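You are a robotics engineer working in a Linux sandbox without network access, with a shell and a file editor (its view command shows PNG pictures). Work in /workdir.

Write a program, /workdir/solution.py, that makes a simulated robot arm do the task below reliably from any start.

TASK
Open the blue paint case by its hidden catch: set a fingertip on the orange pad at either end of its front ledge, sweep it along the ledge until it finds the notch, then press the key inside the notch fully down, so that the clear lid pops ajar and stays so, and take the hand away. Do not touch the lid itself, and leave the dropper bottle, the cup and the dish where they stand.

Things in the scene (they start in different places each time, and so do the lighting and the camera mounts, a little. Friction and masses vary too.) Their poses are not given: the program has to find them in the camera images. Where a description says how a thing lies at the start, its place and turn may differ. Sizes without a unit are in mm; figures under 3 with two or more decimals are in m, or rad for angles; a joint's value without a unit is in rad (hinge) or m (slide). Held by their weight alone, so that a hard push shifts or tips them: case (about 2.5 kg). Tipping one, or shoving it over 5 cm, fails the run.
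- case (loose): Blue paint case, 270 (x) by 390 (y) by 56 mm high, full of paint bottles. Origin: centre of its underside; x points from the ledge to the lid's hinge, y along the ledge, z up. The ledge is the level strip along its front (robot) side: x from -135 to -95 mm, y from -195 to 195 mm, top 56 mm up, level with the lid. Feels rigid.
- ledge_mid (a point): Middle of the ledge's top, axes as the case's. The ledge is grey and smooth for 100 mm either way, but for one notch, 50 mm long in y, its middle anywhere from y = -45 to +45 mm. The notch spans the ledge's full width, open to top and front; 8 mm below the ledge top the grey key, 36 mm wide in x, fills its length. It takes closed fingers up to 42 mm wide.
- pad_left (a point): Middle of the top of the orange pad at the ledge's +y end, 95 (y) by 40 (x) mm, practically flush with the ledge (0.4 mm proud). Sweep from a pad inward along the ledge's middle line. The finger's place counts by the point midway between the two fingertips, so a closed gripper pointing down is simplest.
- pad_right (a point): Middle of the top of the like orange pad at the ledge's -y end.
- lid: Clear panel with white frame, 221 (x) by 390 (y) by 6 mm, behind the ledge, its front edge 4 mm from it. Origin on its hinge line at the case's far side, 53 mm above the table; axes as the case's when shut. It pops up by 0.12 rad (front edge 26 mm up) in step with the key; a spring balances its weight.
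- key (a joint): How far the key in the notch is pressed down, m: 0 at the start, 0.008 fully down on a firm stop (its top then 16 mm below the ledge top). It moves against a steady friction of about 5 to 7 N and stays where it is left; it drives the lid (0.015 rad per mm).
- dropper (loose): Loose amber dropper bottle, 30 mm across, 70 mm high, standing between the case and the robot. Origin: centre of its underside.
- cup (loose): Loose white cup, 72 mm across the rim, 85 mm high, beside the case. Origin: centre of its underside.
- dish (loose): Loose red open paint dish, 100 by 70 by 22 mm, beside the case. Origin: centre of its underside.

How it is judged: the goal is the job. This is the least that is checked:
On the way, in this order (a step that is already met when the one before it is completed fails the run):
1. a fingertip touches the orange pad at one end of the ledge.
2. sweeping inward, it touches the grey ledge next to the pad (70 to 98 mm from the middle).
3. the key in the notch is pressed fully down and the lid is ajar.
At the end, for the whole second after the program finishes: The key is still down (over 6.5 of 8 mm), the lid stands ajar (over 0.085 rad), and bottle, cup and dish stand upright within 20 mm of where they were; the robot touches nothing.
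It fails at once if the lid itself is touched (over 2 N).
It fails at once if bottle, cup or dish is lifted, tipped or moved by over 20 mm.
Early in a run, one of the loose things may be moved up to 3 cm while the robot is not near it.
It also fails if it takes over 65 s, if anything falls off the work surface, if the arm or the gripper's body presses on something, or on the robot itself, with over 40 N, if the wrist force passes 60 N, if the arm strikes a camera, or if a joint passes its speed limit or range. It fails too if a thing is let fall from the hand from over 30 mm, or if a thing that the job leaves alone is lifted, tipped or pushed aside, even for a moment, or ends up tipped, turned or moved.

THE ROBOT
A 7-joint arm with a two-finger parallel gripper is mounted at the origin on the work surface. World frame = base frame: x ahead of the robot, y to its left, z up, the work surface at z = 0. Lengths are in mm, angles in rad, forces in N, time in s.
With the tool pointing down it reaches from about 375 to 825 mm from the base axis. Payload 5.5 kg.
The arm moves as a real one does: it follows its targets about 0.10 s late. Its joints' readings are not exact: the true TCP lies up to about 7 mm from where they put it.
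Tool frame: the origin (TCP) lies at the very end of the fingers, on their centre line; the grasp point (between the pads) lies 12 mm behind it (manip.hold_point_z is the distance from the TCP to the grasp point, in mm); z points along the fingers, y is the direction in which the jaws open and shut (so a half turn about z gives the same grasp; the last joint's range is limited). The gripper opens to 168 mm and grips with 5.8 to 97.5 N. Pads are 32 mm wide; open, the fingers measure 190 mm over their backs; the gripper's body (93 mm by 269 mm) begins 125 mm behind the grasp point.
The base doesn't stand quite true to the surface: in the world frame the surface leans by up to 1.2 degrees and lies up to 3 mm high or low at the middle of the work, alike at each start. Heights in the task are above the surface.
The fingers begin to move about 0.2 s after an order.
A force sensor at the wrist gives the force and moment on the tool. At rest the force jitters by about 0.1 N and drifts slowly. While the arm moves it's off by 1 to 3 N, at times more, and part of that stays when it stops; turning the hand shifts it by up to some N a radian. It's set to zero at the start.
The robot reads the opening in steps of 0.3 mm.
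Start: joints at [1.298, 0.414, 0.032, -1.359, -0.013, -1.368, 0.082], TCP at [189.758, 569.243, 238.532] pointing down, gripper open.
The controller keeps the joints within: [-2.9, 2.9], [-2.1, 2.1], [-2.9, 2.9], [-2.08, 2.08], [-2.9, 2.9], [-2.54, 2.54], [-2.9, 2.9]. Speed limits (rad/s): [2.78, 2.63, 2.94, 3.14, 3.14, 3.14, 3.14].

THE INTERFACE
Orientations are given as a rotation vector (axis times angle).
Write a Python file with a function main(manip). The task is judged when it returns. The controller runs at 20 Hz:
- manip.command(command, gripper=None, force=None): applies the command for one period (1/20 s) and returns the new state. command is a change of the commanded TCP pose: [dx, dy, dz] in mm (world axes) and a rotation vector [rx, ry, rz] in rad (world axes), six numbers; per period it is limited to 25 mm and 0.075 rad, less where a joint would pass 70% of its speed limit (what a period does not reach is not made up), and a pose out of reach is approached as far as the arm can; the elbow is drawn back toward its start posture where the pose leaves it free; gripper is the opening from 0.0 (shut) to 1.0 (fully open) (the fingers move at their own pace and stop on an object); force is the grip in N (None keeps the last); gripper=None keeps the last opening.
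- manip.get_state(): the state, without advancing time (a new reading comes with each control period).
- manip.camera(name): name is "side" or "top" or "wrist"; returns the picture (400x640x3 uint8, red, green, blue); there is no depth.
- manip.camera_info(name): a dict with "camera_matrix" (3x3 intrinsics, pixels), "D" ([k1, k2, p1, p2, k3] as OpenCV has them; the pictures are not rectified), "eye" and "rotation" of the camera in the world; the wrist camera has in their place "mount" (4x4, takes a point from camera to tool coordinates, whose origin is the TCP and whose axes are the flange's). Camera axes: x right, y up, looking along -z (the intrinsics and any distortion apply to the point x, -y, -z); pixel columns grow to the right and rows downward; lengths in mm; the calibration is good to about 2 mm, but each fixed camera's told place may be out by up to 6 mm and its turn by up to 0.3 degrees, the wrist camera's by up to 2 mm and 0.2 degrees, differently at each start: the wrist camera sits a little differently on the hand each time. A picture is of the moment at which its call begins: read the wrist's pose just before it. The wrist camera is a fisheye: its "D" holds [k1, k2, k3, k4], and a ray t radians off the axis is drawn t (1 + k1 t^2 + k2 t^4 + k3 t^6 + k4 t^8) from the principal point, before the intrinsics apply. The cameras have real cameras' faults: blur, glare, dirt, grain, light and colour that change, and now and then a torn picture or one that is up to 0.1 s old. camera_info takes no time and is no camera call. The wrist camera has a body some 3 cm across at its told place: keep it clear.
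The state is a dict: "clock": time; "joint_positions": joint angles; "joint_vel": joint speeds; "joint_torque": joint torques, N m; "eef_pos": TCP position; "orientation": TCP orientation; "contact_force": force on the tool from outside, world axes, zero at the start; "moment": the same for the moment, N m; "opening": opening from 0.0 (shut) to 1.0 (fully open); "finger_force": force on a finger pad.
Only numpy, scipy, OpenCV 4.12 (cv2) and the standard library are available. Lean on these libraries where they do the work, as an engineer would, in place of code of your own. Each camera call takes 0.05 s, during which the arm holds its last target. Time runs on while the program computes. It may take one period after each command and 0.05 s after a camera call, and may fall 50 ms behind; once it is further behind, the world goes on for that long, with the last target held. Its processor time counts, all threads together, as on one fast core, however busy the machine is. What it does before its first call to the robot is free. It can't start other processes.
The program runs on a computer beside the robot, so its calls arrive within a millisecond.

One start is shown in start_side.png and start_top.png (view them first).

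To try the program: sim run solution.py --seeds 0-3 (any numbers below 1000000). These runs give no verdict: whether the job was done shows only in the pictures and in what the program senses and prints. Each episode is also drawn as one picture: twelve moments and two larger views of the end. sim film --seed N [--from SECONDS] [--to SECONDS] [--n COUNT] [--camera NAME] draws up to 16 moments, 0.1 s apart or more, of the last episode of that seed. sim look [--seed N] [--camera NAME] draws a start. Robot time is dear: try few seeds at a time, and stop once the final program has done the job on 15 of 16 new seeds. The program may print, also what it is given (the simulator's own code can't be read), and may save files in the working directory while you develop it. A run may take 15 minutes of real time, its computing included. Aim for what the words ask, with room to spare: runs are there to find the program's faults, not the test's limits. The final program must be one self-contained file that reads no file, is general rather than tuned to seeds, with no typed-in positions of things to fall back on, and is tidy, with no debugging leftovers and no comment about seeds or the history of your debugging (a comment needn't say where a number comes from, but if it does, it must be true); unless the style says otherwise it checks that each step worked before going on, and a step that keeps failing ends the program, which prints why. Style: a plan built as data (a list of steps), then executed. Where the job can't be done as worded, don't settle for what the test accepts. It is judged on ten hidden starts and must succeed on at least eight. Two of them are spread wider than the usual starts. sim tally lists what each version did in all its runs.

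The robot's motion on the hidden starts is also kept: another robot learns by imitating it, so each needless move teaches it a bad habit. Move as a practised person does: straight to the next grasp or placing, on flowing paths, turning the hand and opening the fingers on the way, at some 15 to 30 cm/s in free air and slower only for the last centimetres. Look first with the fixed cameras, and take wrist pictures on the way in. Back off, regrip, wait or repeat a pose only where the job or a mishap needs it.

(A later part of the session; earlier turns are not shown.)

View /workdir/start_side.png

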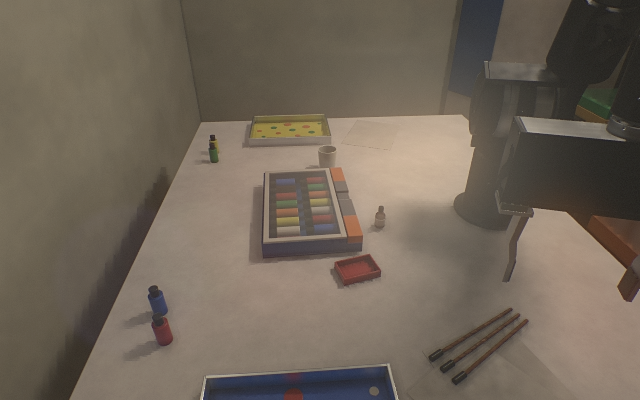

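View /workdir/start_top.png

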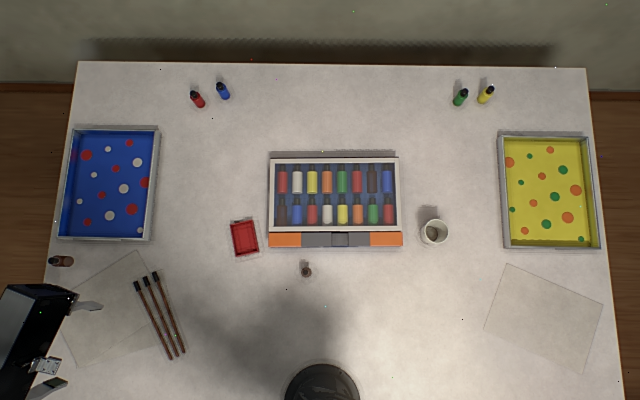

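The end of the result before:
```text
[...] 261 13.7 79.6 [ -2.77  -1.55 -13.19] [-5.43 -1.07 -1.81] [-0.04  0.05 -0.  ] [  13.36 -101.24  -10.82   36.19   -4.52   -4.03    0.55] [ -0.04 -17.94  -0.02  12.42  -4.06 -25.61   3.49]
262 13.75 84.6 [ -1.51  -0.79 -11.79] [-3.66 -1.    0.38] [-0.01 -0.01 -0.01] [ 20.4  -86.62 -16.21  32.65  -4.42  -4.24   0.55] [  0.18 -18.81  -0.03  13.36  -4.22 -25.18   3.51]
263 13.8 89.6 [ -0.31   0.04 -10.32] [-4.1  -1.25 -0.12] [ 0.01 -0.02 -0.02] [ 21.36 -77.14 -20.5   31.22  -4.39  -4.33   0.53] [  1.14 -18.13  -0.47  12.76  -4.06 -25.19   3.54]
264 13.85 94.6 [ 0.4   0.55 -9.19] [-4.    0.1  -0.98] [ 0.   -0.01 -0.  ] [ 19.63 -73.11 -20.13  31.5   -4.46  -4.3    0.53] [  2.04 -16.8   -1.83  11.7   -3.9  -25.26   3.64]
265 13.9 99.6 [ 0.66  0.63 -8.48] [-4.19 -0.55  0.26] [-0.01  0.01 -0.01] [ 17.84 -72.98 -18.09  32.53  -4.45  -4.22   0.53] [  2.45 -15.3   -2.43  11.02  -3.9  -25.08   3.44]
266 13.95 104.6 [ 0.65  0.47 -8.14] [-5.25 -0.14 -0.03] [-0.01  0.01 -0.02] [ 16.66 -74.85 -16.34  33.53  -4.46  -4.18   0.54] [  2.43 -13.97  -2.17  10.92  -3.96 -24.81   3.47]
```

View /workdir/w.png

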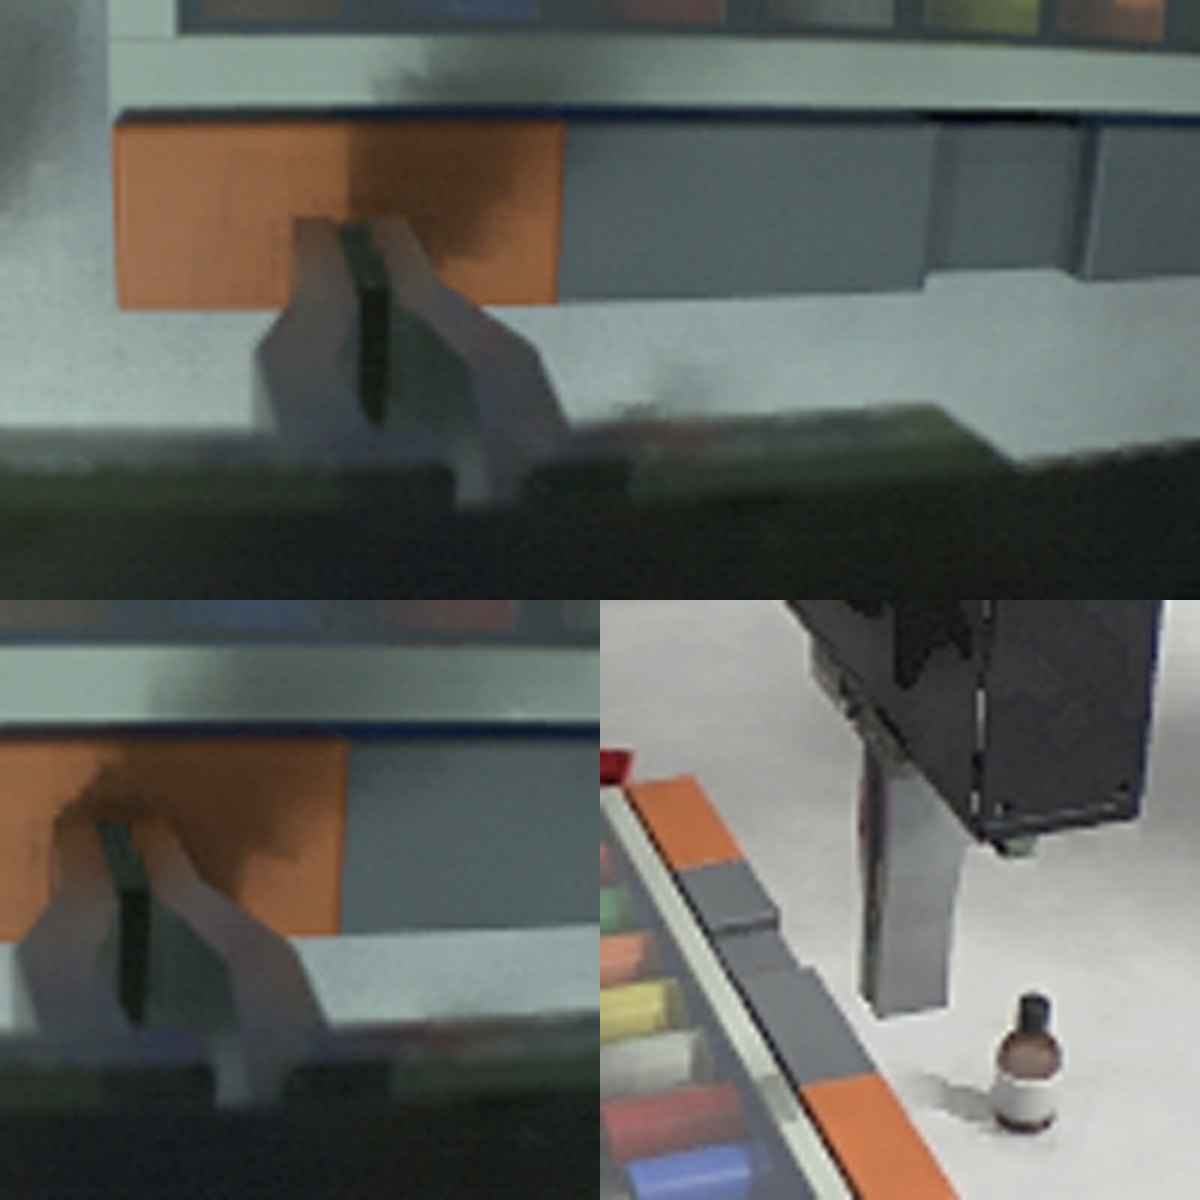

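```bash
cd /workdir; cat > idn.py <<'E'
import pickle,numpy as np
from scipy.optimize import least_squares
from scipy.spatial.transform import Rotation as Ro
np.set_printoptions(precision=4,suppress=True,linewidth=200)
l=pickle.load(open('d/e1.pkl','rb'))
S=[s for c,s in l['st']];C=np.array([c for c,s in l['st']])
Q=np.array([s['joint_positions'] for s in S]);P=np.array([s['eef_pos'] for s in S]);R=Ro.from_rotvec([s['orientation'] for s in S])
import itertools
def rot(a,t):
    c,s=np.cos(t),np.sin(t)
    return np.array([[c,-s,0],[s,c,0],[0,0,1]]) if a=='z' else np.array([[c,0,s],[0,1,0],[-s,0,c]])
best=[]
for sg in itertools.product((1,-1),repeat=6):
    sg=(1,)+sg;E=[]
    for q,r in zip(Q[::20],R[::20]):
        M=np.eye(3)
        for a,t,g in zip('zyzyzyz',q,sg): M=M@rot(a,t*g)
        E.append(M.T@r.as_matrix())
    best.append((np.std(E,0).sum(),sg,np.mean(E,0)))
best.sort(key=lambda b:b[0]);print(best[:2])
sg=best[0][1]
A=[]
for q in Q:
    M=np.eye(3);cols=[np.array([0,0,1.])]
    for i,(a,t,g) in enumerate(zip('zyzyzyz',q,sg)):
        M=M@rot(a,t*g)
        if i in(2,3,5): cols+=[M[:,2]]
        if i in(2,3): cols+=[M[:,0]]
    A.append(np.array(cols).T)
A=np.vstack(A);x=np.linalg.lstsq(A,P.ravel(),rcond=None);print(x[0],np.abs(A@x[0]-P.ravel()).max())
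print(Q[::12])
E
python3 idn.py
```

```text
[(np.float64(1.8132468728552933e-15), (1, 1, 1, -1, 1, -1, 1), array([[-1., -0., -0.],
       [ 0., -1.,  0.],
       [-0.,  0.,  1.]])), (np.float64(0.01387071274286375), (1, -1, 1, 1, 1, 1, 1), array([[-1.    , -0.    , -0.0004],
       [-0.    , -1.    , -0.0003],
       [-0.0004, -0.0003,  1.    ]]))]
[-2695.0176    30.0317   166.9648   392.4708    -9.3413 -3042.5441] 57.53180968122828
[[ 1.2985  0.4146  0.0321 -1.3598 -0.0131 -1.3684  0.0815]
 [ 1.2724  0.369  -0.0241 -1.4589  0.0086 -1.3138  0.1134]
 [ 1.1771  0.2945 -0.1523 -1.6513  0.0469 -1.1987  0.1703]
 [ 0.9873  0.2837 -0.2761 -1.7736  0.0865 -1.0915  0.186 ]
 [ 0.7946  0.3359 -0.3232 -1.7918  0.1232 -1.0315  0.1687]
 [ 0.7214  0.3493 -0.3018 -1.7918  0.1198 -1.0191  0.1747]
 [ 0.6906  0.375  -0.266  -1.8378  0.1176 -0.9432  0.1745]
 [ 0.6753  0.3979 -0.2479 -1.8593  0.1233 -0.8985  0.1707]
 [ 0.6659  0.396  -0.2363 -1.8661  0.1165 -0.8905  0.1756]
 [ 0.6581  0.3991 -0.2265 -1.872   0.1131 -0.8814  0.1784]
 [ 0.6515  0.4023 -0.2183 -1.8775  0.1106 -0.8724  0.1805]
 [ 0.6461  0.4042 -0.2115 -1.8815  0.1082 -0.866   0.1825]
 [ 0.6417  0.4042 -0.2059 -1.8841  0.1057 -0.8628  0.1847]
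 [ 0.6377  0.4042 -0.2009 -1.8865  0.1035 -0.8596  0.1866]
 [ 0.6342  0.405  -0.1965 -1.8888  0.1016 -0.8565  0.1882]
 [ 0.631   0.4055 -0.1925 -1.8909  0.0999 -0.8534  0.1896]
 [ 0.6281  0.4062 -0.1889 -1.8929  0.0985 -0.8503  0.1908]
 [ 0.6255  0.4071 -0.1856 -1.8949  0.0973 -0.8473  0.1919]
 [ 0.6231  0.4081 -0.1826 -1.8967  0.0962 -0.8442  0.1928]
 [ 0.621   0.4089 -0.18   -1.8981  0.0952 -0.8419  0.1936]
 [ 0.6198  0.4088 -0.1783 -1.8982  0.0941 -0.8421  0.1949]
 [ 0.6183  0.4088 -0.1763 -1.8982  0.0927 -0.8423  0.1962]
 [ 0.6189  0.3615 -0.1761 -1.87    0.0792 -0.9155  0.2076]]
```

```bash
cd /workdir; cat >> idn.py <<'E'
print('----')
A=[]
for q in Q:
    M=np.eye(3);cols=[]
    for i,(a,t,g) in enumerate(zip('zyzyzyz',q,sg)):
        M=M@rot(a,t*g); cols+=[M[:,0],M[:,1],M[:,2]]
    A.append(np.array(cols).T)
A=np.vstack(A);x=np.linalg.lstsq(A,P.ravel(),rcond=1e-9)[0];print(x.reshape(7,3),np.abs(A@x-P.ravel()).max())
np.save('d/links.npy',x.reshape(7,3))
E
python3 idn.py | sed -n '/----/,$p'
```

```text
----
[[  0.     49.9   334.98 ]
 [ -0.     49.9   235.98 ]
 [  0.    -41.34  235.98 ]
 [  0.    -41.34  206.85 ]
 [ -0.    -29.92  206.85 ]
 [  0.    -29.92  222.175]
 [ -0.     -0.    222.175]] 7.958078640513122e-13
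```

```bash
cd /workdir; cat > arm.py <<'E'
import numpy as np
from scipy.spatial.transform import Rotation as Ro
LK=np.load('d/links.npy');SG=(1,1,1,-1,1,-1,1);Q0=np.array([1.298, 0.414, 0.032, -1.359, -0.013, -1.368, 0.082])
def rot(a,t):
    c,s=np.cos(t),np.sin(t)
    return np.array([[c,-s,0],[s,c,0],[0,0,1]]) if a=='z' else np.array([[c,0,s],[0,1,0],[-s,0,c]])
def fk(q):
    M=np.eye(3);p=np.zeros(3);O=[];A=[]
    for i,a in enumerate('zyzyzyz'):
        O.append(p);A.append(SG[i]*M[:,2 if a=='z' else 1]);M=M@rot(a,q[i]*SG[i]);p=p+M@LK[i]
    A=np.array(A);J=np.vstack([np.cross(A,p-np.array(O)).T/1000,A.T])
    return p,M@np.diag([-1,-1,1]),J
def ik(q,p,R,k):
    for it in range(3):
        a,M,J=fk(q);e=np.r_[(p-a)/1000,Ro.from_matrix(R@M.T).as_rotvec()];Jp=np.linalg.pinv(J)
        q=q+Jp@e+(k*(np.eye(7)-Jp@J)@(Q0-q) if it==0 else 0)
    return q
E
cat > idn2.py <<'E'
import pickle;from arm import *
np.set_printoptions(precision=2,suppress=True,linewidth=220)
l=pickle.load(open('d/e1.pkl','rb'))
S=[s for c,s in l['st']];C=np.array([c for c,s in l['st']])
Q=np.array([s['joint_positions'] for s in S]);T=np.array([s['joint_torque'] for s in S]);V=np.array([s['joint_vel'] for s in S])
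R0=Ro.from_rotvec([ 2.54813953e+00,  1.83665110e+00, -1.18839831e-03]);Rg=Ro.from_euler('z',l['L'][3])*Ro.from_rotvec([np.pi,0,0]);rv=(Rg*R0.inv()).as_rotvec()
for k in(.01,.02,.03,.05,.08,.1,.15,.2):
    q=Q[0];QC=[]
    for i,c in enumerate(C):
        u=min(1,(i+1)/55);u=u*u*(3-2*u);q=ik(q,c,(Ro.from_rotvec(rv*u)*R0).as_matrix(),k);QC.append(q)
    QC=np.array(QC);print(k,(QC-Q)[[30,60,100,150,220],2]*1000)
print(Q[[30,60,100,150,220],2])
for i in (60,62,64,90,100,120,150,200):
    J=fk(Q[i])[2];n=np.linalg.svd(J)[2][-1];n*=np.sign(n[2]);print(i,n*100,V[i]@n,n@(Q0-Q[i]),(Q0-Q[i])[2])
E
python3 idn2.py
```

```text
0.01 [ -41.98  -99.92 -145.28 -168.62 -185.67]
0.02 [ -42.22  -99.78 -144.46 -167.81 -185.16]
0.03 [ -42.44  -99.54 -143.92 -167.51 -185.07]
0.05 [ -42.82  -98.96 -143.39 -167.36 -185.04]
0.08 [ -43.26  -98.15 -143.17 -167.33 -185.03]
0.1 [ -43.49  -97.74 -143.13 -167.33 -185.03]
0.15 [ -43.91  -97.09 -143.11 -167.32 -185.03]
0.2 [ -44.19  -96.78 -143.1  -167.32 -185.02]
[-0.22 -0.3  -0.23 -0.2  -0.18]
60 [-51.93 -22.64  67.85 -17.19 -33.42   3.69  27.61] 0.0862632674032545 -0.15604104752072082 0.3338253731897296
62 [-52.14 -22.49  67.94 -17.22 -33.15   3.6   27.4 ] 0.08664181700430534 -0.16543813895742207 0.3282322662579338
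64 [-52.39 -22.35  68.04 -17.24 -32.84   3.52  27.18] 0.08618238579985388 -0.1751610581056797 0.3228435016231943
90 [-50.37 -21.43  65.39 -17.8  -37.3    4.61  31.6 ] 0.030442518769963227 -0.23209925875225806 0.2739117780343603
100 [-50.47 -21.21  65.33 -17.86 -37.3    4.57  31.69] 0.023569962023731038 -0.24619153654291953 0.26484137833441757
120 [-50.33 -20.88  65.03 -17.97 -37.7    4.6   32.2 ] 0.017285917116883695 -0.2661923246129107 0.25025130548107033
150 [-50.4  -20.53  64.9  -18.07 -37.79   4.55  32.43] 0.011903702415186429 -0.2884259765758425 0.23534323118855874
200 [-50.44 -20.14  64.73 -18.17 -37.93   4.5   32.72] 0.007648576395896932 -0.3132167380601179 0.2186467244120688
```

```bash
cd /workdir; cat > idn3.py <<'E'
import pickle;from arm import *
np.set_printoptions(precision=2,suppress=True,linewidth=220)
l=pickle.load(open('d/e1.pkl','rb'))
S=[s for c,s in l['st']];C=np.array([c for c,s in l['st']])
Q=np.array([s['joint_positions'] for s in S]);T=np.array([s['joint_torque'] for s in S]);V=np.array([s['joint_vel'] for s in S])
R0=Ro.from_rotvec([ 2.54813953e+00,  1.83665110e+00, -1.18839831e-03]);Rg=Ro.from_euler('z',l['L'][3])*Ro.from_rotvec([np.pi,0,0]);rv=(Rg*R0.inv()).as_rotvec()
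E=[]
for i,c in enumerate(C):
    u=min(1,(i+1)/55);u=u*u*(3-2*u);q=ik(Q[i],c,(Ro.from_rotvec(rv*u)*R0).as_matrix(),0);E.append(q-Q[i])
E=np.array(E)
idx=np.r_[56:len(C)]
# tau = Kp*(e + a n) - Kd*v + g ; a is unknown per sample
from scipy.optimize import least_squares
N=np.array([(lambda n:n*np.sign(n[2]))(np.linalg.svd(fk(q)[2])[2][-1]) for q in Q])
def res(x,show=False):
    kp=np.exp(x[:7]);r=E[idx]-x[7:14]*V[idx]-(T[idx]-x[14:21]-x[21:28]*(C[idx,2:3]-60)/100)/kp
    r=r-N[idx]*(r*N[idx]).sum(1)[:,None]
    return np.r_[r.ravel()*1e3,x[21:28]*.05,x[[14,20]]]
x0=np.r_[np.log([8000,8000,5000,5000,1000,1000,500]),np.full(7,.08),[0,-61,0,21,0,0,0],np.zeros(7)]
r=least_squares(res,x0,loss='soft_l1',f_scale=.1,x_scale=np.r_[np.ones(7),np.full(7,.02),np.ones(14)*5]);print(np.exp(r.x[:7]),r.x[7:14]*100,r.x[14:21],r.x[21:],np.median(np.abs(r.fun)),r.fun.std())
print(fk(Q[200])[2][:3])
for i in range(0,56,4):print(T[i],V[i])
E
python3 idn3.py
```

```text
[6954.13 9517.79 5034.54 3207.42 5275.57 1759.47 1712.06] [ 2.    7.33  0.76  5.9  10.94  8.32 10.96] [  0.   -45.75  -2.61  13.96  -3.91   3.52   1.5 ] [ -0.7  -61.33  -0.81  14.12 -17.7    0.44   5.26] 0.06570390963432331 0.761638916114432
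[[-0.18 -0.23 -0.15  0.64 -0.16  0.41  0.  ]
 [ 0.44 -0.16  0.55  0.34  0.29  0.17 -0.  ]
 [ 0.   -0.46 -0.08  0.31 -0.05  0.   -0.  ]]
[ -0.53 -71.3   -4.24  27.73  -2.07   0.19   0.02] [-0.  0. -0.  0.  0. -0.  0.]
[ -24.42 -113.6   -26.57   12.82    1.62    3.8     0.56] [-0.01 -0.05 -0.06 -0.13  0.03  0.08  0.04]
[-20.83 -99.03 -20.05  15.46   1.44   4.     0.57] [-0.07 -0.12 -0.14 -0.23  0.05  0.13  0.08]
[-20.9  -92.02 -20.96  15.85   1.44   4.03   0.55] [-0.1  -0.13 -0.18 -0.3   0.07  0.17  0.1 ]
[-22.4  -86.86 -20.46  16.68   1.45   4.06   0.55] [-0.13 -0.14 -0.21 -0.33  0.07  0.19  0.1 ]
[-23.67 -79.07 -19.82  17.43   1.47   4.08   0.54] [-0.18 -0.12 -0.23 -0.33  0.06  0.2   0.09]
[-25.09 -70.8  -18.99  18.29   1.54   4.09   0.53] [-0.23 -0.09 -0.23 -0.29  0.06  0.2   0.07]
[-38.44 -74.64 -29.68  13.72   1.18   3.8    0.53] [-0.27 -0.03 -0.21 -0.24  0.06  0.18  0.04]
[-21.92 -56.7  -14.97  19.24   1.73   4.02   0.52] [-0.34 -0.   -0.2  -0.17  0.07  0.17  0.01]
[-39.2   -7.76 -19.62  15.12   1.7    4.24  -0.59] [-0.23  0.05 -0.08 -0.05  0.07  0.12  0.  ]
[-19.73 -23.97 -15.6   18.42   1.77   3.91  -0.55] [-0.37  0.09 -0.12 -0.05  0.07  0.12 -0.03]
[-14.12 -28.16 -15.6   17.12   1.76   3.81  -0.54] [-0.33  0.09 -0.06 -0.01  0.06  0.09 -0.03]
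[-25.13 -25.24 -19.31  22.31   1.49   3.72  -0.53] [-0.24  0.08 -0.01 -0.    0.03  0.05 -0.02]
[-19.89 -35.32  -0.96  32.59   1.43   3.7   -0.4 ] [-0.13  0.02  0.    0.    0.    0.03 -0.  ]
```

```bash
cd /workdir; sed -i 's/C=np.array(\[c for c,s in l\[.st.\]\])/C=np.array([c for c,s in l["st"]])+[.13,.266,.524]/; /^idx=/,$d' idn3.py; cat >> idn3.py <<'E'
for i in list(range(54,132))+list(range(220,len(C))):
    n=np.linalg.svd(fk(Q[i])[2])[2][-1];e=E[i]-.085*V[i]
    w=[0,2,4,6];e=E[i]-n*np.median(e[w]/n[w])
    print(i,'e',e*1e3,'v',V[i,[0,1,3,5]]*1e3,'T',T[i,[0,1,3,5]])
E
python3 idn3.py
```

```text
54 e [-4.32  2.03  4.34  3.89  0.34 -0.65  0.26] v [-109.99    5.16    0.92   15.66] T [ -6.82 -39.72  33.72   3.67]
55 e [-1.93  0.9   5.15  3.08 -1.26 -1.07  1.48] v [-83.11   0.28   0.18   9.33] T [ -4.25 -46.18  32.78   3.68]
56 e [-3.49 -1.35  7.97  1.42 -4.56 -1.05  2.55] v [-56.88  -0.44   0.3    6.68] T [ -7.25 -57.65  31.15   3.68]
57 e [-3.56 -2.44  6.85  0.59 -5.01 -1.1   2.4 ] v [-42.28   0.13  -0.35   3.85] T [-12.27 -69.67  29.04   3.69]
58 e [-3.77 -3.38  5.44 -0.12 -4.25 -1.15  2.1 ] v [-37.35  -0.22  -0.48   3.84] T [-15.75 -82.41  26.47   3.67]
59 e [-4.21 -4.14  4.75 -0.88 -3.71 -1.16  1.93] v [-37.54 -10.19   0.6    3.65] T [-17.24 -87.69  23.44   3.67]
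60 e [-4.58 -4.32  4.62 -1.67 -3.36 -1.15  1.83] v [-40.36 -22.53   1.2    2.11] T [-17.43 -86.88  19.95   3.69]
61 e [-4.61 -3.87  4.54 -2.37 -2.95 -1.15  1.66] v [-43.04 -30.5   -0.89   3.24] T [-17.   -83.39  16.02   3.71]
62 e [-4.63 -3.17  4.71 -2.98 -2.69 -1.17  1.59] v [-44.45 -34.23  -7.75   2.93] T [-16.47 -79.51  13.49   3.63]
63 e [-4.5  -2.35  4.75 -2.93 -2.44 -1.21  1.5 ] v [-44.55 -33.09 -21.13   2.45] T [-16.03 -76.63  13.98   3.63]
64 e [-4.43 -1.69  4.84 -2.39 -2.32 -1.16  1.47] v [-43.84 -28.94 -27.34   1.29] T [-15.79 -75.26  15.17   3.69]
65 e [-3.05  6.25  2.96 -5.9   1.33  9.85 -1.56] v [ -5.05  -0.83 -19.36  55.91] T [-21.08 -49.25   9.86   4.94]
66 e [ -6.15  11.12   6.72 -10.39   2.05  15.88  -2.3 ] v [-27.91  13.68 -77.08 172.5 ] T [-26.05  -4.91   6.15   4.59]
67 e [ -8.77  14.16   9.89 -12.19   2.31  17.96  -2.64] v [ -50.13   59.98 -125.55  217.  ] T [-23.34   8.6    8.83   4.14]
68 e [ -8.85  15.58   9.71 -11.59   3.6   18.73  -3.6 ] v [ -61.24  107.56 -146.1   229.31] T [-19.41   1.69  12.88   4.15]
69 e [ -7.58  15.5    7.86 -10.16   5.19  19.01  -3.55] v [ -63.41  139.12 -142.93  234.49] T [-16.56 -12.14  15.33   4.18]
70 e [-7.02 14.13  7.13 -9.24  4.75 19.11 -3.37] v [ -62.89  152.98 -131.13  238.05] T [-15.22 -24.78  15.9    4.19]
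71 e [-6.32 12.71  6.38 -8.66  4.34 19.08 -3.36] v [ -58.57  151.47 -119.72  238.09] T [-14.85 -32.88  15.43   4.15]
72 e [-5.64 11.68  5.8  -8.34  4.27 18.99 -3.45] v [ -54.24  145.04 -113.34  238.67] T [-14.89 -36.22  14.71   4.13]
73 e [-5.32 11.08  5.63 -8.21  4.14 18.9  -3.46] v [ -51.77  137.38 -108.84  238.  ] T [-15.1  -36.21  14.11   4.09]
74 e [-5.1  10.98  5.52 -8.09  4.07 18.83 -3.47] v [ -49.29  131.74 -107.78  236.91] T [-15.37 -34.51  13.74   4.1 ]
75 e [-3.18  4.44  3.55 -3.05  1.8   7.74 -1.59] v [-44.54 116.75 -94.47 181.28] T [-11.82 -57.36  18.07   2.88]
76 e [-2.46 -0.74  2.9   0.19  0.04  1.86 -0.25] v [-30.63  65.84 -50.54  67.3 ] T [ -9.95 -77.11  20.87   3.24]
77 e [-1.61 -2.79  1.89  1.52 -0.28 -0.13  0.01] v [-18.74  11.33 -10.84  24.65] T [-11.64 -71.1   18.67   3.71]
78 e [-0.96 -2.86  1.07  1.59 -0.34 -1.04  0.06] v [-12.22   2.2   -1.62  12.64] T [-14.18 -74.55  16.82   3.5 ]
79 e [-0.61 -2.94  0.59  1.52 -0.47 -1.43  0.18] v [-11.16   0.09   0.05   3.31] T [-15.67 -84.86  16.43   3.62]
80 e [-0.43 -2.95  0.24  1.4  -0.75 -1.53  0.41] v [-12.12  -7.26   0.6    0.42] T [-16.16 -88.78  15.77   3.69]
81 e [-0.17 -2.52 -0.29  1.27 -1.01 -1.56  0.63] v [-12.77 -15.07  -0.28   1.61] T [-16.23 -87.6   14.89   3.7 ]
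82 e [-1.04 -2.28  0.68  0.72 -2.18 -1.48  1.48] v [-15.27 -20.77   0.57   0.41] T [-16.13 -84.72  13.82   3.68]
83 e [-1.5  -1.73  1.17  0.29 -2.94 -1.43  1.25] v [-15.   -21.49   0.05   0.95] T [-16.08 -82.01  12.57   3.71]
84 e [-1.48 -1.01  1.12  0.15 -2.46 -1.46  1.03] v [-15.55 -19.82  -6.17   1.63] T [-15.96 -80.15  12.7    3.65]
85 e [-1.04  0.59  0.61  0.36 -1.18 -0.76  0.34] v [-9.45 -9.87 -7.53  3.18] T [-15.11 -77.23  13.53   3.78]
86 e [-1.34  1.01  1.1   0.22 -1.   -0.37  0.25] v [-11.78  -4.04  -8.41  10.88] T [-16.76 -77.66  13.2    3.77]
87 e [-1.7   1.09  1.63  0.11 -0.93 -0.23  0.28] v [-14.6    0.02 -11.63  14.05] T [-16.75 -78.34  13.28   3.73]
88 e [-1.8   1.19  1.76  0.16 -0.79 -0.18  0.23] v [-15.96  -0.2  -12.02  14.07] T [-16.22 -77.02  13.52   3.73]
89 e [-1.99  1.21  1.98  0.16 -0.84 -0.12  0.32] v [-16.44   0.04 -12.42  15.8 ] T [-15.81 -75.54  13.66   3.74]
90 e [-1.96  1.32  1.91  0.19 -0.74 -0.12  0.27] v [-16.21  -0.27 -10.84  14.03] T [-15.62 -73.82  13.65   3.74]
91 e [-1.92  1.46  1.85  0.21 -0.66 -0.12  0.23] v [-15.37  -0.34 -10.93  15.47] T [-15.54 -71.86  13.62   3.73]
92 e [-1.83  1.62  1.76  0.24 -0.55 -0.12  0.16] v [-15.73  -0.27 -10.44  16.36] T [-15.54 -69.62  13.56   3.73]
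93 e [-1.87  1.75  1.86  0.22 -0.53 -0.12  0.16] v [-14.92   0.67 -10.64  15.21] T [-15.57 -67.11  13.54   3.73]
94 e [-1.86  1.9   1.86  0.23 -0.47 -0.11  0.13] v [-14.7    0.16 -10.59  15.05] T [-15.58 -64.31  13.52   3.74]
95 e [-1.79  2.08  1.78  0.25 -0.39 -0.12  0.06] v [-14.43   0.23 -10.83  15.54] T [-15.61 -61.2   13.52   3.74]
96 e [-1.8   2.22  1.81  0.25 -0.36 -0.12  0.05] v [-14.35  -0.21 -10.63  14.55] T [-15.62 -57.79  13.51   3.74]
97 e [-1.87  2.37  1.9   0.23 -0.4  -0.12  0.09] v [-13.63  -0.87 -11.28  15.63] T [-15.64 -54.07  13.51   3.74]
98 e [-1.82  2.56  1.81  0.25 -0.33 -0.13  0.04] v [-13.26   0.13 -10.37  15.41] T [-15.64 -50.03  13.5    3.74]
99 e [-1.82  2.74  1.8   0.26 -0.31 -0.12  0.02] v [-13.65  -0.25 -10.38  15.72] T [-15.64 -45.66  13.48   3.74]
100 e [-1.75  2.95  1.71  0.29 -0.26 -0.13 -0.03] v [-13.34   0.19  -9.85  14.95] T [-15.65 -40.94  13.48   3.74]
101 e [-1.74  3.12  1.68  0.29 -0.23 -0.13 -0.04] v [-12.82  -0.3   -9.36  14.87] T [-15.64 -35.9   13.46   3.74]
102 e [-1.82  3.27  1.8   0.26 -0.3  -0.13  0.02] v [-11.88   1.5   -9.56  15.8 ] T [-15.65 -31.58  13.44   3.75]
103 e [-1.78  3.26  1.74  0.27 -0.25 -0.13 -0.02] v [-12.38   7.18 -10.05  15.12] T [-15.69 -31.5   13.36   3.74]
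104 e [-1.79  2.98  1.76  0.27 -0.25 -0.14 -0.02] v [-12.21  11.24  -9.79  13.97] T [-15.67 -32.98  13.34   3.74]
105 e [-1.72  2.6   1.66  0.3  -0.19 -0.14 -0.07] v [-12.37  12.82  -9.5   16.96] T [-15.66 -34.73  13.37   3.73]
106 e [-1.8   2.1   1.77  0.27 -0.27 -0.12 -0.01] v [-12.6   12.75  -9.9   14.77] T [-15.61 -36.07  13.4    3.74]
107 e [-1.66  1.78  1.57  0.34 -0.16 -0.14 -0.1 ] v [-10.86  11.75  -9.92  14.94] T [-15.6  -36.79  13.41   3.74]
108 e [-1.79  1.42  1.75  0.3  -0.26 -0.12 -0.02] v [-12.33   8.85  -9.34  13.55] T [-15.59 -36.94  13.4    3.73]
109 e [-1.66  1.29  1.59  0.34 -0.17 -0.14 -0.1 ] v [-11.97   6.97  -9.8   15.24] T [-15.6  -36.75  13.36   3.73]
110 e [-1.7   1.16  1.65  0.33 -0.2  -0.13 -0.07] v [-11.52   5.95  -9.44  16.88] T [-15.59 -36.4   13.32   3.73]
111 e [-1.66  1.13  1.59  0.34 -0.16 -0.14 -0.1 ] v [-10.78   4.63  -9.71  15.9 ] T [-15.62 -36.06  13.3    3.74]
112 e [-1.64  1.13  1.57  0.34 -0.15 -0.14 -0.11] v [-11.55   5.16  -8.72  14.58] T [-15.61 -35.8   13.27   3.73]
113 e [-1.62  1.13  1.54  0.34 -0.13 -0.15 -0.13] v [-11.01   4.7   -8.68  14.18] T [-15.61 -35.65  13.25   3.74]
114 e [-1.63  1.13  1.56  0.33 -0.14 -0.15 -0.11] v [-10.53   5.1   -9.62  15.14] T [-15.61 -35.6   13.24   3.73]
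115 e [-1.63  1.13  1.55  0.35 -0.14 -0.15 -0.12] v [-11.54   5.03  -8.76  14.63] T [-15.61 -35.61  13.24   3.73]
116 e [-1.63  1.12  1.56  0.33 -0.15 -0.15 -0.11] v [-11.43   4.95  -9.58  15.03] T [-15.6  -35.66  13.22   3.73]
117 e [-1.54  1.15  1.44  0.38 -0.07 -0.15 -0.17] v [-10.58   4.28  -8.75  14.49] T [-15.6  -35.7   13.21   3.73]
118 e [-1.63  1.1   1.55  0.34 -0.15 -0.14 -0.12] v [-10.49   5.65  -8.71  13.95] T [-15.61 -35.75  13.21   3.72]
119 e [-1.55  1.12  1.46  0.37 -0.09 -0.15 -0.16] v [-10.54   4.74  -7.81  14.09] T [-15.61 -35.78  13.19   3.73]
120 e [-1.56  1.11  1.47  0.37 -0.09 -0.15 -0.15] v [-11.08   5.78  -9.18  15.78] T [-15.6  -35.8   13.18   3.73]
121 e [-1.58  1.1   1.49  0.36 -0.11 -0.15 -0.14] v [-9.62  6.17 -9.35 15.57] T [-15.6  -35.82  13.16   3.72]
122 e [-1.51  1.13  1.41  0.39 -0.06 -0.16 -0.17] v [-10.65   4.84  -8.98  15.36] T [-15.6  -35.83  13.15   3.73]
123 e [-1.53  1.12  1.42  0.39 -0.07 -0.16 -0.17] v [-9.95  5.26 -8.72 16.17] T [-15.61 -35.83  13.13   3.73]
124 e [-1.51  1.13  1.4   0.39 -0.06 -0.16 -0.18] v [-9.98  5.33 -8.09 14.23] T [-15.6  -35.85  13.12   3.72]
125 e [-1.53  1.12  1.42  0.38 -0.08 -0.16 -0.17] v [-9.63  4.92 -8.27 14.58] T [-15.59 -35.87  13.11   3.73]
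126 e [-1.41  0.87  1.28  0.6  -0.11 -0.6  -0.13] v [-9.25  5.33 -8.04 14.03] T [-15.46 -36.89  13.28   3.68]
127 e [-1.37  0.64  1.26  0.72 -0.17 -0.84 -0.09] v [-8.5   2.62 -6.8   7.71] T [-15.39 -37.79  13.38   3.7 ]
128 e [-1.34  0.55  1.22  0.77 -0.16 -0.93 -0.1 ] v [-8.3   0.97 -4.08  5.87] T [-15.44 -37.55  13.3    3.71]
129 e [-1.37  0.52  1.28  0.75 -0.21 -0.95 -0.06] v [-7.98  0.06 -4.53  4.59] T [-15.52 -37.54  13.14   3.72]
130 e [-1.3   0.54  1.18  0.75 -0.14 -0.97 -0.11] v [-7.72 -0.23 -4.28  6.18] T [-15.58 -37.88  13.04   3.71]
131 e [-1.35  0.52  1.23  0.71 -0.17 -0.98 -0.08] v [-8.1  -0.3  -3.84  5.06] T [-15.6  -38.17  13.04   3.71]
220 e [-0.98  0.8   0.78  0.88  0.07 -1.01 -0.29] v [-2.86  1.57 -2.51  4.65] T [-15.53 -36.48  12.69   3.72]
221 e [-0.91  0.84  0.68  0.89  0.13 -1.02 -0.34] v [-3.74  1.77 -3.27  4.62] T [-15.53 -36.5   12.68   3.71]
222 e [-0.93  0.83  0.71  0.88  0.11 -1.01 -0.33] v [-3.96  1.18 -2.13  3.68] T [-15.53 -36.5   12.69   3.71]
223 e [-0.98  0.81  0.77  0.87  0.07 -1.01 -0.29] v [-4.1   2.83 -3.13  4.66] T [-15.53 -36.51  12.68   3.72]
224 e [-0.95  0.82  0.73  0.89  0.1  -1.01 -0.32] v [-3.39  0.52 -2.23  4.31] T [-15.53 -36.53  12.67   3.71]
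225 e [-0.92  0.84  0.7   0.89  0.12 -1.   -0.33] v [-3.19  1.41 -2.33  5.06] T [-15.54 -36.43  12.58   3.73]
226 e [-1.01  0.84  0.83  0.77  0.08 -0.85 -0.29] v [-3.26  0.59 -0.25  0.58] T [-15.66 -35.4   11.92   4.  ]
227 e [-0.93  0.81  0.74  0.76  0.11 -0.84 -0.31] v [-3.73 -1.06 -1.13 -0.98] T [-15.73 -34.85  11.5    4.28]
228 e [-0.96  0.74  0.78  0.72  0.08 -0.82 -0.27] v [-2.24 -0.67  0.48 -0.35] T [-15.82 -35.47  11.35   4.37]
229 e [-0.89  0.73  0.69  0.7   0.13 -0.79 -0.33] v [-1.51 -0.53  1.03 -1.81] T [-15.92 -36.07  11.17   4.41]
230 e [-0.93  0.66  0.73  0.64  0.11 -0.77 -0.32] v [-2.28 -0.25 -1.36  0.65] T [-16.03 -36.63  11.05   4.43]
231 e [-0.93  0.61  0.75  0.61  0.11 -0.74 -0.33] v [-2.92 -0.08  0.63 -1.53] T [-16.12 -37.14  10.89   4.45]
232 e [-0.99  0.55  0.81  0.56  0.08 -0.71 -0.31] v [-2.63  0.18 -0.88 -0.57] T [-16.19 -37.64  10.77   4.46]
233 e [-0.97  0.51  0.77  0.53  0.11 -0.68 -0.35] v [-3.39 -0.22 -0.15 -0.04] T [-16.28 -38.12  10.61   4.48]
234 e [-1.03  0.44  0.85  0.46  0.07 -0.64 -0.32] v [-2.07 -0.36  0.76 -1.46] T [-16.37 -38.59  10.47   4.5 ]
235 e [-0.99  0.41  0.78  0.45  0.11 -0.62 -0.37] v [-2.08 -0.82 -0.14 -1.01] T [-16.45 -39.07  10.33   4.51]
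236 e [-1.03  0.35  0.85  0.39  0.08 -0.58 -0.36] v [-2.7   0.55  0.62 -0.99] T [-16.56 -39.55  10.19   4.53]
237 e [-0.76  0.29  0.5   0.45  0.26 -0.67 -0.53] v [ 0.    0.68 -0.14  0.78] T [-16.94 -40.27  10.07   4.5 ]
238 e [-0.71  0.24  0.44  0.5   0.26 -0.79 -0.6 ] v [-0.22 -0.32  0.53  0.09] T [-17.79 -41.48  10.03   4.42]
239 e [-0.66  0.17  0.37  0.57  0.28 -0.91 -0.69] v [-0.25  0.43 -0.21 -0.52] T [-18.62 -42.7   10.02   4.31]
240 e [-1.23 -0.14  1.07  0.39 -0.11 -0.96 -0.39] v [-1.79  0.22 -0.11 -1.93] T [-18.37 -43.85  10.01   4.21]
241 e [-1.35 -0.31  1.15  0.35 -0.1  -1.01 -0.31] v [-3.15 -0.45 -0.81 -0.83] T [-17.17 -44.98   9.98   4.08]
242 e [-1.14 -0.39  0.86  0.39  0.07 -1.09 -0.42] v [-4.12 -0.79 -0.09 -0.73] T [-16.8  -46.09   9.97   3.97]
243 e [-1.   -0.47  0.72  0.42  0.1  -1.17 -0.48] v [-3.37 -0.25 -0.03  0.09] T [-16.9  -47.2    9.95   3.86]
244 e [-0.89 -0.55  0.61  0.45  0.12 -1.26 -0.56] v [-2.76  0.16 -0.37 -0.49] T [-17.18 -48.31   9.94   3.73]
245 e [-0.9  -0.67  0.61  0.46  0.08 -1.35 -0.56] v [-2.61 -0.71 -0.65 -0.57] T [-17.41 -49.41   9.92   3.63]
246 e [-1.05 -0.84  0.81  0.37 -0.02 -1.54 -0.47] v [-2.57 -0.47  0.39 -0.06] T [-17.52 -50.52   9.92   3.5 ]
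247 e [-1.06 -0.96  0.77  0.37  0.02 -1.61 -0.47] v [-1.99 -0.25 -0.26 -0.75] T [-17.57 -51.61   9.9    3.39]
248 e [-1.09 -1.1   0.8   0.37  0.03 -1.69 -0.46] v [-2.22 -0.17 -0.19 -1.42] T [-17.62 -52.7    9.88   3.26]
249 e [-0.97 -1.17  0.62  0.41  0.1  -1.78 -0.57] v [-2.67 -0.26  0.82 -0.99] T [-17.72 -53.8    9.88   3.15]
250 e [-1.01 -1.3   0.68  0.41  0.06 -1.85 -0.55] v [-1.69 -0.11 -0.29  0.41] T [-17.84 -54.89   9.86   3.04]
251 e [-1.   -1.41  0.65  0.41  0.07 -1.94 -0.58] v [-2.05 -0.18 -0.73 -0.22] T [-17.95 -55.98   9.85   2.91]
252 e [-0.93 -1.5   0.56  0.43  0.1  -2.03 -0.62] v [-2.59 -0.9  -0.35  1.01] T [-18.08 -57.08   9.84   2.8 ]
253 e [-1.08 -1.68  0.75  0.38 -0.01 -2.13 -0.54] v [-2.31 -0.49  0.98  6.99] T [-18.19 -58.16   9.83   2.67]
254 e [-1.09 -1.8   0.74  0.34  0.03 -2.32 -0.53] v [-2.55  0.36 -0.32  0.24] T [-18.19 -59.26   9.81   2.56]
255 e [-1.09 -1.91  0.7   0.35  0.06 -2.41 -0.56] v [-1.9  -0.05 -0.   -0.56] T [-18.19 -60.35   9.81   2.44]
256 e [-1.02 -2.01  0.6   0.38  0.12 -2.48 -0.62] v [-1.74  0.32  0.32 -1.48] T [-18.28 -61.43   9.8    2.33]
257 e [  0.21  -9.33  -0.68   4.91  -1.68 -14.2    0.9 ] v [ 0.09 -8.58 -1.15 -6.03] T [-15.32 -89.15  16.31  -0.4 ]
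258 e [  0.38 -15.72  -0.55   9.31  -3.55 -24.48   2.47] v [ -0.   -51.07   1.73 -94.05] T [  -7.92 -121.23   30.92   -5.78]
259 e [  0.79 -19.36  -0.74  13.21  -3.88 -27.92   3.05] v [   0.84 -102.64   34.02 -219.49] T [  -1.2  -123.93   39.59   -4.63]
260 e [  1.25 -20.36  -0.97  14.86  -4.24 -27.48   3.39] v [  -0.06 -149.39   88.63 -260.25] T [   5.93 -116.82   40.07   -4.01]
261 e [  1.74 -19.26  -1.24  14.32  -4.39 -26.45   3.54] v [  -0.37 -179.43  124.23 -256.09] T [  13.36 -101.24   36.19   -4.03]
262 e [  2.19 -17.1   -1.49  12.79  -4.43 -25.68   3.65] v [   1.8  -188.14  133.57 -251.78] T [ 20.4  -86.62  32.65  -4.24]
263 e [  2.42 -14.74  -1.78  11.41  -4.35 -25.02   3.63] v [  11.37 -181.31  127.57 -251.91] T [ 21.36 -77.14  31.22  -4.33]
264 e [  2.59 -12.65  -2.13  10.76  -4.03 -24.4    3.34] v [  20.41 -168.    117.   -252.59] T [ 19.63 -73.11  31.5   -4.3 ]
265 e [  2.58 -11.14  -2.12  10.7   -3.59 -23.84   2.95] v [  24.48 -152.98  110.2  -250.78] T [ 17.84 -72.98  32.53  -4.22]
266 e [  2.06 -10.38  -1.44  10.83  -3.37 -23.36   2.77] v [  24.28 -139.69  109.17 -248.14] T [ 16.66 -74.85  33.53  -4.18]
```

```bash
cd /workdir; cat > solution.py <<'E'
"""Open the paint case: touch an orange pad, sweep to the notch, press the key.

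The cameras place the ledge; the notch and the key's stop are found by touch.
Lengths are in mm, angles in rad, forces in N, times in s.
"""
import cv2
import numpy as np
from scipy.interpolate import BPoly
from scipy.optimize import least_squares
from scipy.spatial.transform import Rotation

PERIOD = 0.05
SERVO_LAG = 0.085

# The case. Ledge frame: origin at the middle of the ledge's top, x to the lid.
LEDGE_HEIGHT, LEDGE_WIDTH = 56.0, 40.0
PAD_MIDDLE, PAD_LENGTH = 147.5, 95.0
NOTCH_LENGTH, NOTCH_RANGE = 50.0, 45.0
KEY_STOP_DEPTH = 16.0

# The shut fingers point down, their wide side across the ledge.
FINGER_THICKNESS = 22.0
GRIP_FORCE = 40.0
TRACK_X = -3.5  # just off the ledge's middle line, on the side away from the lid


class StepFailed(Exception):
    """A step did not have its effect."""


# ---------------------------------------------------------------- seeing

class Ledge:
    """The ledge frame, from its pose: x, y, z, yaw and roll."""

    def __init__(self, pose):
        self.pose = np.array(pose, float)
        self.yaw = self.pose[3]
        self.axes = Rotation.from_euler("ZX", self.pose[3:]).as_matrix()

    def to_world(self, points):
        return np.asarray(points) @ self.axes.T + self.pose[:3]

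    def to_local(self, points):
        return (np.asarray(points) - self.pose[:3]) @ self.axes


class View:
    """A picture and the pose of the camera that took it."""

    def __init__(self, image, info, state):
        self.image, self.K, self.D = image, info["camera_matrix"], info["D"]
        if "mount" in info:
            tool = Rotation.from_rotvec(state["orientation"]).as_matrix()
            axes = tool @ info["mount"][:3, :3]
            self.eye = state["eef_pos"] + tool @ info["mount"][:3, 3]
            self.project = cv2.fisheye.projectPoints
        else:
            axes = Rotation.from_rotvec(info["rotation"]).as_matrix()
            self.eye = info["eye"]
            self.project = cv2.projectPoints
        self.axes = axes * [1, -1, -1]

    def colours(self, points):
        """Red, green and blue seen at a 2-D array of world points."""
        rays = ((points - self.eye) @ self.axes).reshape(-1, 1, 3)
        pixels = self.project(rays, np.zeros(3), np.zeros(3), self.K, self.D)[0]
        pixels = pixels.reshape(points.shape[:2] + (2,)).astype(np.float32)
        return cv2.split(cv2.remap(self.image, pixels, None, cv2.INTER_LINEAR).astype(np.float32))


def grid(half_x, half_y, cell):
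    """Points of the plane z = 0, one cell apart and centred on the origin."""
    x, y = (cell * np.arange(-(h // cell), h // cell + 1) for h in (half_x, half_y))
    return np.stack(np.broadcast_arrays(x[:, None], y[None], 0.0), axis=-1)


def match_pads(view, around, span, turns, cell=4.0):
    """Rough ledge: the best match of the two orange pads within `span` of `around`."""
    pad_end = PAD_MIDDLE + PAD_LENGTH / 2
    half = np.array([LEDGE_WIDTH + pad_end * np.sin(np.abs(turns).max()), pad_end + 16])
    area, patch = grid(*(half + span), cell), grid(*half, cell)
    red, green, blue = view.colours(around.to_world(area))
    orange = np.clip(np.minimum(red - green, green - blue) / (red + 20), 0, 0.25)
    matches = []
    for turn in turns:
        x, y, _ = np.abs(Ledge([0, 0, 0, turn, 0]).to_local(patch)).transpose(2, 0, 1)
        inside = np.minimum(LEDGE_WIDTH / 2 - x, PAD_LENGTH / 2 - np.abs(y - PAD_MIDDLE))
        pads, rim = inside > 0, (inside <= 0) & (inside > -12)
        kernel = (pads / pads.sum() - rim / rim.sum()).astype(np.float32)
        _, score, _, (col, row) = cv2.minMaxLoc(cv2.matchTemplate(orange, kernel, cv2.TM_CCORR))
        matches.append((score, turn, row + len(x) // 2, col + x.shape[1] // 2))
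    _, turn, row, col = max(matches)
    return Ledge([*around.to_world(area[row, col]), around.yaw + turn, 0])


def pad_outlines():
    """Points on both pads' edges, and their outward normals, in the ledge frame."""
    points, normals = [], []
    for middle in (PAD_MIDDLE, -PAD_MIDDLE):
        for side in (1, -1):
            for along in np.linspace(-0.42, 0.42, 10):
                points.append([side * LEDGE_WIDTH / 2, middle + along * PAD_LENGTH, 0])
                normals.append([side, 0, 0])
            for along in np.linspace(-0.32, 0.32, 6):
                points.append([along * LEDGE_WIDTH, middle + side * PAD_LENGTH / 2, 0])
                normals.append([0, side, 0])
    return np.array(points), np.array(normals)


def fit_pads(view, ledge, height_doubt):
    """Refine a rough ledge on the pads' edges; None unless both pads bear it out."""
    points, normals = pad_outlines()
    offsets = np.arange(-14.0, 15.0)
    profiles = points[:, None] + offsets[:, None] * normals[:, None]
    red, _, blue = view.colours(ledge.to_world(profiles))
    fall = -np.gradient(cv2.GaussianBlur(red - blue, (7, 1), 1.2), axis=1)
    peak = offsets[fall.argmax(axis=1)]
    weight = np.clip(fall, 1e-6, None) ** 2 * (np.abs(offsets - peak[:, None]) <= 4)
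    edge = weight @ offsets / weight.sum(axis=1)
    clear = fall.max(axis=1) > max(1.5, 0.3 * np.median(fall.max(axis=1)))
    rays = ledge.to_world(points + edge[:, None] * normals) - view.eye

    def misses(guess):
        """Edge errors on the ledge's plane; guess is the pose and the colour's bleed."""
        frame = Ledge(guess[:5])
        eye, directions = frame.to_local(view.eye), rays @ frame.axes
        hits = eye - directions * eye[2] / directions[:, 2:]
        return ((hits - points) * normals).sum(axis=1) - guess[5]

    def residuals(guess):
        priors = [(guess[2] - LEDGE_HEIGHT) / height_doubt, guess[4] / 0.015, guess[5]]
        return np.r_[misses(guess)[clear], priors]

    fit = least_squares(residuals, [*ledge.pose, 0], loss="soft_l1", f_scale=0.7,
                        x_scale=[1, 1, 1, 0.005, 0.005, 1], ftol=1e-4, max_nfev=20)
    agree = clear & (np.abs(misses(fit.x)) < 2.0)
    return Ledge(fit.x[:5]) if agree.reshape(2, -1).mean(axis=1).min() > 0.55 else None


# ---------------------------------------------------------------- moving

class Job:
    """The robot, its commanded pose, and what is known of the case so far."""

    def __init__(self, manip):
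        self.manip = manip
        self.state = manip.get_state()
        self.target = np.array(self.state["eef_pos"])
        self.attitude = Rotation.from_rotvec(self.state["orientation"])
        self.force_zero = np.zeros(3)
        self.ledge = None
        self.sightings = []
        self.glide = 0.0  # speed along the ledge, handed from one step to the next
        self.surface_z = None
        self.notch_y = None

    @property
    def tip(self):
        return self.state["eef_pos"]

    @property
    def force(self):
        """Force on the fingers, in the ledge's axes."""
        return (self.state["contact_force"] - self.force_zero) @ self.ledge.axes

    @property
    def along(self):
        """The fingertips' place along the ledge."""
        return self.ledge.to_local(self.tip)[1]

    def move_to(self, target, attitude=None):
        """Command a pose for one period, fingers shut."""
        attitude = self.attitude if attitude is None else attitude
        turn = (attitude * self.attitude.inv()).as_rotvec()
        self.state = self.manip.command([*(target - self.target), *turn],
                                        gripper=0.0, force=GRIP_FORCE)
        self.target, self.attitude = np.array(target), attitude

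    def slide(self, speed, rise):
        """One period along the track: inward at `speed`, and up by `rise`."""
        x, y, _ = self.ledge.to_local(self.target)
        x += np.clip(TRACK_X - x, -0.5, 0.5)
        target = self.ledge.to_world([x, y - speed * PERIOD, 0])
        target[2] = self.target[2] + rise
        self.glide = speed
        self.move_to(target)

    def view(self, camera):
        state = self.manip.get_state()
        return View(self.manip.camera(camera), self.manip.camera_info(camera), state)

    def glance(self):
        """Update the ledge from a wrist picture; the median outvotes a stale one."""
        view = self.view("wrist")
        around = Ledge([*self.ledge.pose[:2], LEDGE_HEIGHT, self.ledge.yaw, 0])
        rough = match_pads(view, around, span=48, turns=np.linspace(-0.12, 0.12, 7))
        seen = fit_pads(view, rough, height_doubt=15.0)
        if seen is not None:
            self.sightings.append(seen.pose)
            self.ledge = Ledge(np.median(self.sightings[-3:], axis=0))


def ease(share):
    """Smooth rise from 0 to 1."""
    share = np.clip(share, 0.0, 1.0)
    return share * share * (3 - 2 * share)


def pointing_down(yaw):
    return Rotation.from_euler("ZX", [yaw, np.pi])


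# ---------------------------------------------------------------- steps

def find_case(job, cameras):
    """Place the ledge with a fixed camera, searching the table ahead of the robot."""
    table = Ledge([550, 0, LEDGE_HEIGHT, 0, 0])
    for camera in cameras:
        view = job.view(camera)
        rough = match_pads(view, table, span=(220, 280), turns=np.linspace(-0.7, 0.7, 29), cell=6.0)
        job.ledge = fit_pads(view, rough, height_doubt=0.5)
        if job.ledge is not None:
            return
    raise StepFailed("the fixed cameras do not show both orange pads")


def reach_pad(job, place, speed, end_speed, look_at):
    """Arc over the loose things and down to just above the pad, looking on the way."""
    start, start_attitude = job.target, job.attitude
    first_aim = job.ledge.to_world(place)
    knots = [start, start + [0.5, 0.5, 0] * (first_aim - start), first_aim + [0, 0, 130], first_aim]
    curve = BPoly(np.array(knots)[:, None], [0, 1])(np.linspace(0, 1, 200))
    arc = np.r_[0, np.cumsum(np.linalg.norm(np.diff(curve, axis=0), axis=1))]
    looks, done, pace, shift, periods = list(look_at), 0.0, 0.0, np.zeros(3), 1.0
    while done < arc[-1]:
        left = arc[-1] - done
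        look = bool(looks) and left < looks[0] and periods == 1.0
        # A picture costs a period: the commands before and after it each make up half.
        dt = PERIOD * (1.5 if look else periods)
        pace = min(pace + 700 * dt, speed, np.sqrt(500 * left) + end_speed, 5 * left + end_speed)
        done = min(done + pace * dt, arc[-1])
        shift += 0.3 * (job.ledge.to_world(place) - first_aim - shift)
        turn = (pointing_down(job.ledge.yaw) * start_attitude.inv()).as_rotvec()
        job.move_to([np.interp(done, arc, axis) for axis in curve.T] + shift,
                    Rotation.from_rotvec(turn * ease(done / (arc[-1] - 30))) * start_attitude)
        periods = 1.5 if look else 1.0
        if look:
            looks.pop(0)
            job.glance()
    for _ in range(8):
        if len(job.sightings) >= 3:
            return
        job.glance()
    raise StepFailed("the wrist camera does not show both orange pads")


def touch_pad(job, speed, glide, touch_force):
    """Settle on the pad, already gliding inward: joints that stop would stick."""
    readings = []
    while True:
        readings.append(job.state["contact_force"])
        job.force_zero = np.median(readings[-12:], axis=0)
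        room = job.along - (PAD_MIDDLE - PAD_LENGTH / 2 + FINGER_THICKNESS)
        job.slide(np.clip(3 * room, 0, min(glide, job.glide + 8)), -speed * PERIOD)
        if job.force[2] > touch_force:
            break
        if job.ledge.to_local(job.target)[2] < -15:
            raise StepFailed("no pad under the fingers")
    job.surface_z = job.tip[2]
    job.target_rise = speed * SERVO_LAG


def sweep_to_notch(job, speed, search_speed, load):
    """Slide inward under a light load until the fingertips sink into the notch."""
    play = (NOTCH_LENGTH - FINGER_THICKNESS) / 2
    last_touch, rise = job.along, job.target_rise
    while job.along > -NOTCH_RANGE - play:
        pressing = job.force[2]
        if pressing > 2.5:
            last_touch, job.surface_z = job.along, job.tip[2]
        near_notch = job.along < NOTCH_RANGE + play + 8
        if near_notch and job.surface_z - job.tip[2] > 1.5:
            job.notch_y = last_touch - play
            return
        if abs(job.force[1]) > 25 or pressing > 45:
            raise StepFailed("the fingers caught on the ledge")
        wanted = speed if not near_notch else search_speed
        if near_notch and pressing < 2.5:
            wanted = np.clip(3 * (job.along - last_touch + play), 5, wanted)
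        rise += 0.025 * (pressing - load)
        job.slide(job.glide + np.clip(wanted - job.glide, -10, 8), rise)
        rise = 0.0
    raise StepFailed("no notch felt along the ledge")


def press_key(job, speed, end_speed, stop_force):
    """Go down the middle of the notch until the key meets its stop."""
    pace = 5.0
    while job.force[2] < stop_force:
        depth = job.surface_z - job.tip[2]
        if job.surface_z - job.target[2] > KEY_STOP_DEPTH + 8:
            raise StepFailed("no stop felt under the key")
        pace = min(pace + 5, np.clip(3 * (KEY_STOP_DEPTH - 1 - depth), end_speed, speed))
        job.slide(4 * (job.ledge.to_local(job.target)[1] - job.notch_y), -pace * PERIOD)
    depth = job.surface_z - job.tip[2]
    print(f"key pressed: {job.force[2]:.0f} N at {depth:.1f} mm below the ledge")
    if depth < KEY_STOP_DEPTH - 1.2:
        raise StepFailed(f"the fingers stopped only {depth:.1f} mm below the ledge")


def withdraw(job, height, duration):
    """Lift the hand straight up, past the lid's edge."""
    start = job.target
    for share in np.linspace(0, 1, round(duration / PERIOD) + 1)[1:]:
        job.move_to(start + [0, 0, 3 + height * ease(share)])


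PLAN = [
    (find_case, dict(cameras=["top", "top", "side", "top", "side"])),
    (reach_pad, dict(place=[TRACK_X, PAD_MIDDLE + 15, 8], speed=280, end_speed=10,
                     look_at=[150, 80, 40, 15])),
    (touch_pad, dict(speed=8, glide=25, touch_force=3)),
    (sweep_to_notch, dict(speed=60, search_speed=40, load=9)),
    (press_key, dict(speed=20, end_speed=5, stop_force=15)),
    (withdraw, dict(height=90, duration=0.8)),
]


def main(manip):
    job = Job(manip)
    for step, settings in PLAN:
        try:
            step(job, **settings)
        except StepFailed as failure:
            print(f"stopped in {step.__name__}: {failure}")
            withdraw(job, height=50, duration=0.6)
            return
    print("done")
E
cat > tv.py <<'E'
import pickle,time,glob,cv2,numpy as np
from solution import *
np.set_printoptions(precision=3,suppress=True,linewidth=200)
d=pickle.load(open('d/p17992239153.pkl','rb'));table=Ledge([550,0,56,0,0])
def top(im,info):
    t=time.process_time();v=View(im,info,None);r=match_pads(v,table,(220,280),np.linspace(-.7,.7,29),6.);f=fit_pads(v,r,.5)
    print(r.pose,f and f.pose,time.process_time()-t);return f
L=top(d['top'],d['top_i']);top(d['side'],d['side_i'])
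for f in sorted(glob.glob('pics/look*'))+['start_top.png']: top(cv2.imread(f)[...,::-1].copy(),d['top_i'])
for n,im,info,st in pickle.load(open('d/e1.pkl','rb'))['pics']:
    if n=='wrist':
        t=time.process_time();v=View(im,info,st);r=match_pads(v,Ledge([*L.pose[:2],56,L.yaw,0]),48,np.linspace(-.12,.12,7));f=fit_pads(v,r,15.)
        print(st['eef_pos'],r.pose,f and f.pose,f and f.to_world([0,140,0]),time.process_time()-t)
E
python3 tv.py
```

```text
[472.   42.   56.    0.2   0. ] [470.285  42.328  54.886   0.2     0.001] 0.03193346399999997
[478.   42.   56.    0.2   0. ] [476.036  40.268  56.039   0.193  -0.011] 0.02609032099999986
[472.  114.   56.   -0.2   0. ] [472.474 114.123  55.936  -0.214   0.008] 0.024111678000000136
[ 484. -150.   56.    0.    0.] [ 480.421 -147.25    56.      -0.008   -0.028] 0.02701322100000003
[544.   18.   56.   -0.2   0. ] [544.283  18.624  55.857  -0.234  -0.097] 0.023775598999999925
[496.  156.   56.   -0.1   0. ] [494.421 155.429  56.186  -0.101   0.008] 0.020343196000000008
[424.  -72.   56.   -0.1   0. ] [424.113 -69.647  56.476  -0.086  -0.028] 0.02168117700000005
[454.    90.    56.    -0.15   0.  ] [453.562  87.371  56.504  -0.165   0.   ] 0.021901296999999875
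[436. -24.  56.   0.   0.] [432.851 -24.602  72.498  -0.012  -0.02 ] 0.022962337999999916
[286.028 418.26  195.774] [480.459  52.551  56.      0.24    0.   ] None None 0.015281952000000043
[353.785 313.093 166.22 ] [482.047  44.71   56.      0.2     0.   ] [473.384  70.766  88.402   0.216   0.097] [443.51  206.864 101.996] 0.014163211000000064
[410.596 225.116 140.959] [478.92   39.995  56.      0.2     0.   ] [480.107  40.686  57.408   0.208   0.001] [451.249 177.679  57.494] 0.009552006999999918
[428.116 196.054 131.323] [478.92   39.995  56.      0.2     0.   ] [480.236  39.253  56.23    0.207  -0.005] [451.42  176.254  55.529] 0.009727157000000153
[440.635 179.891 126.887] [478.92   39.995  56.      0.2     0.   ] [480.263  39.037  56.328   0.207  -0.008] [451.513 176.049  55.22 ] 0.009555538000000086
[439.329 179.834  76.004] [478.92   39.995  56.      0.2     0.   ] [480.186  38.686  56.513   0.207  -0.007] [451.405 175.692  55.593] 0.009221297000000073
[439.533 178.998  54.241] [479.714  36.075  56.      0.2     0.   ] [480.126  38.526  56.537   0.206  -0.007] [451.475 175.56   55.515] 0.00785211600000002
```

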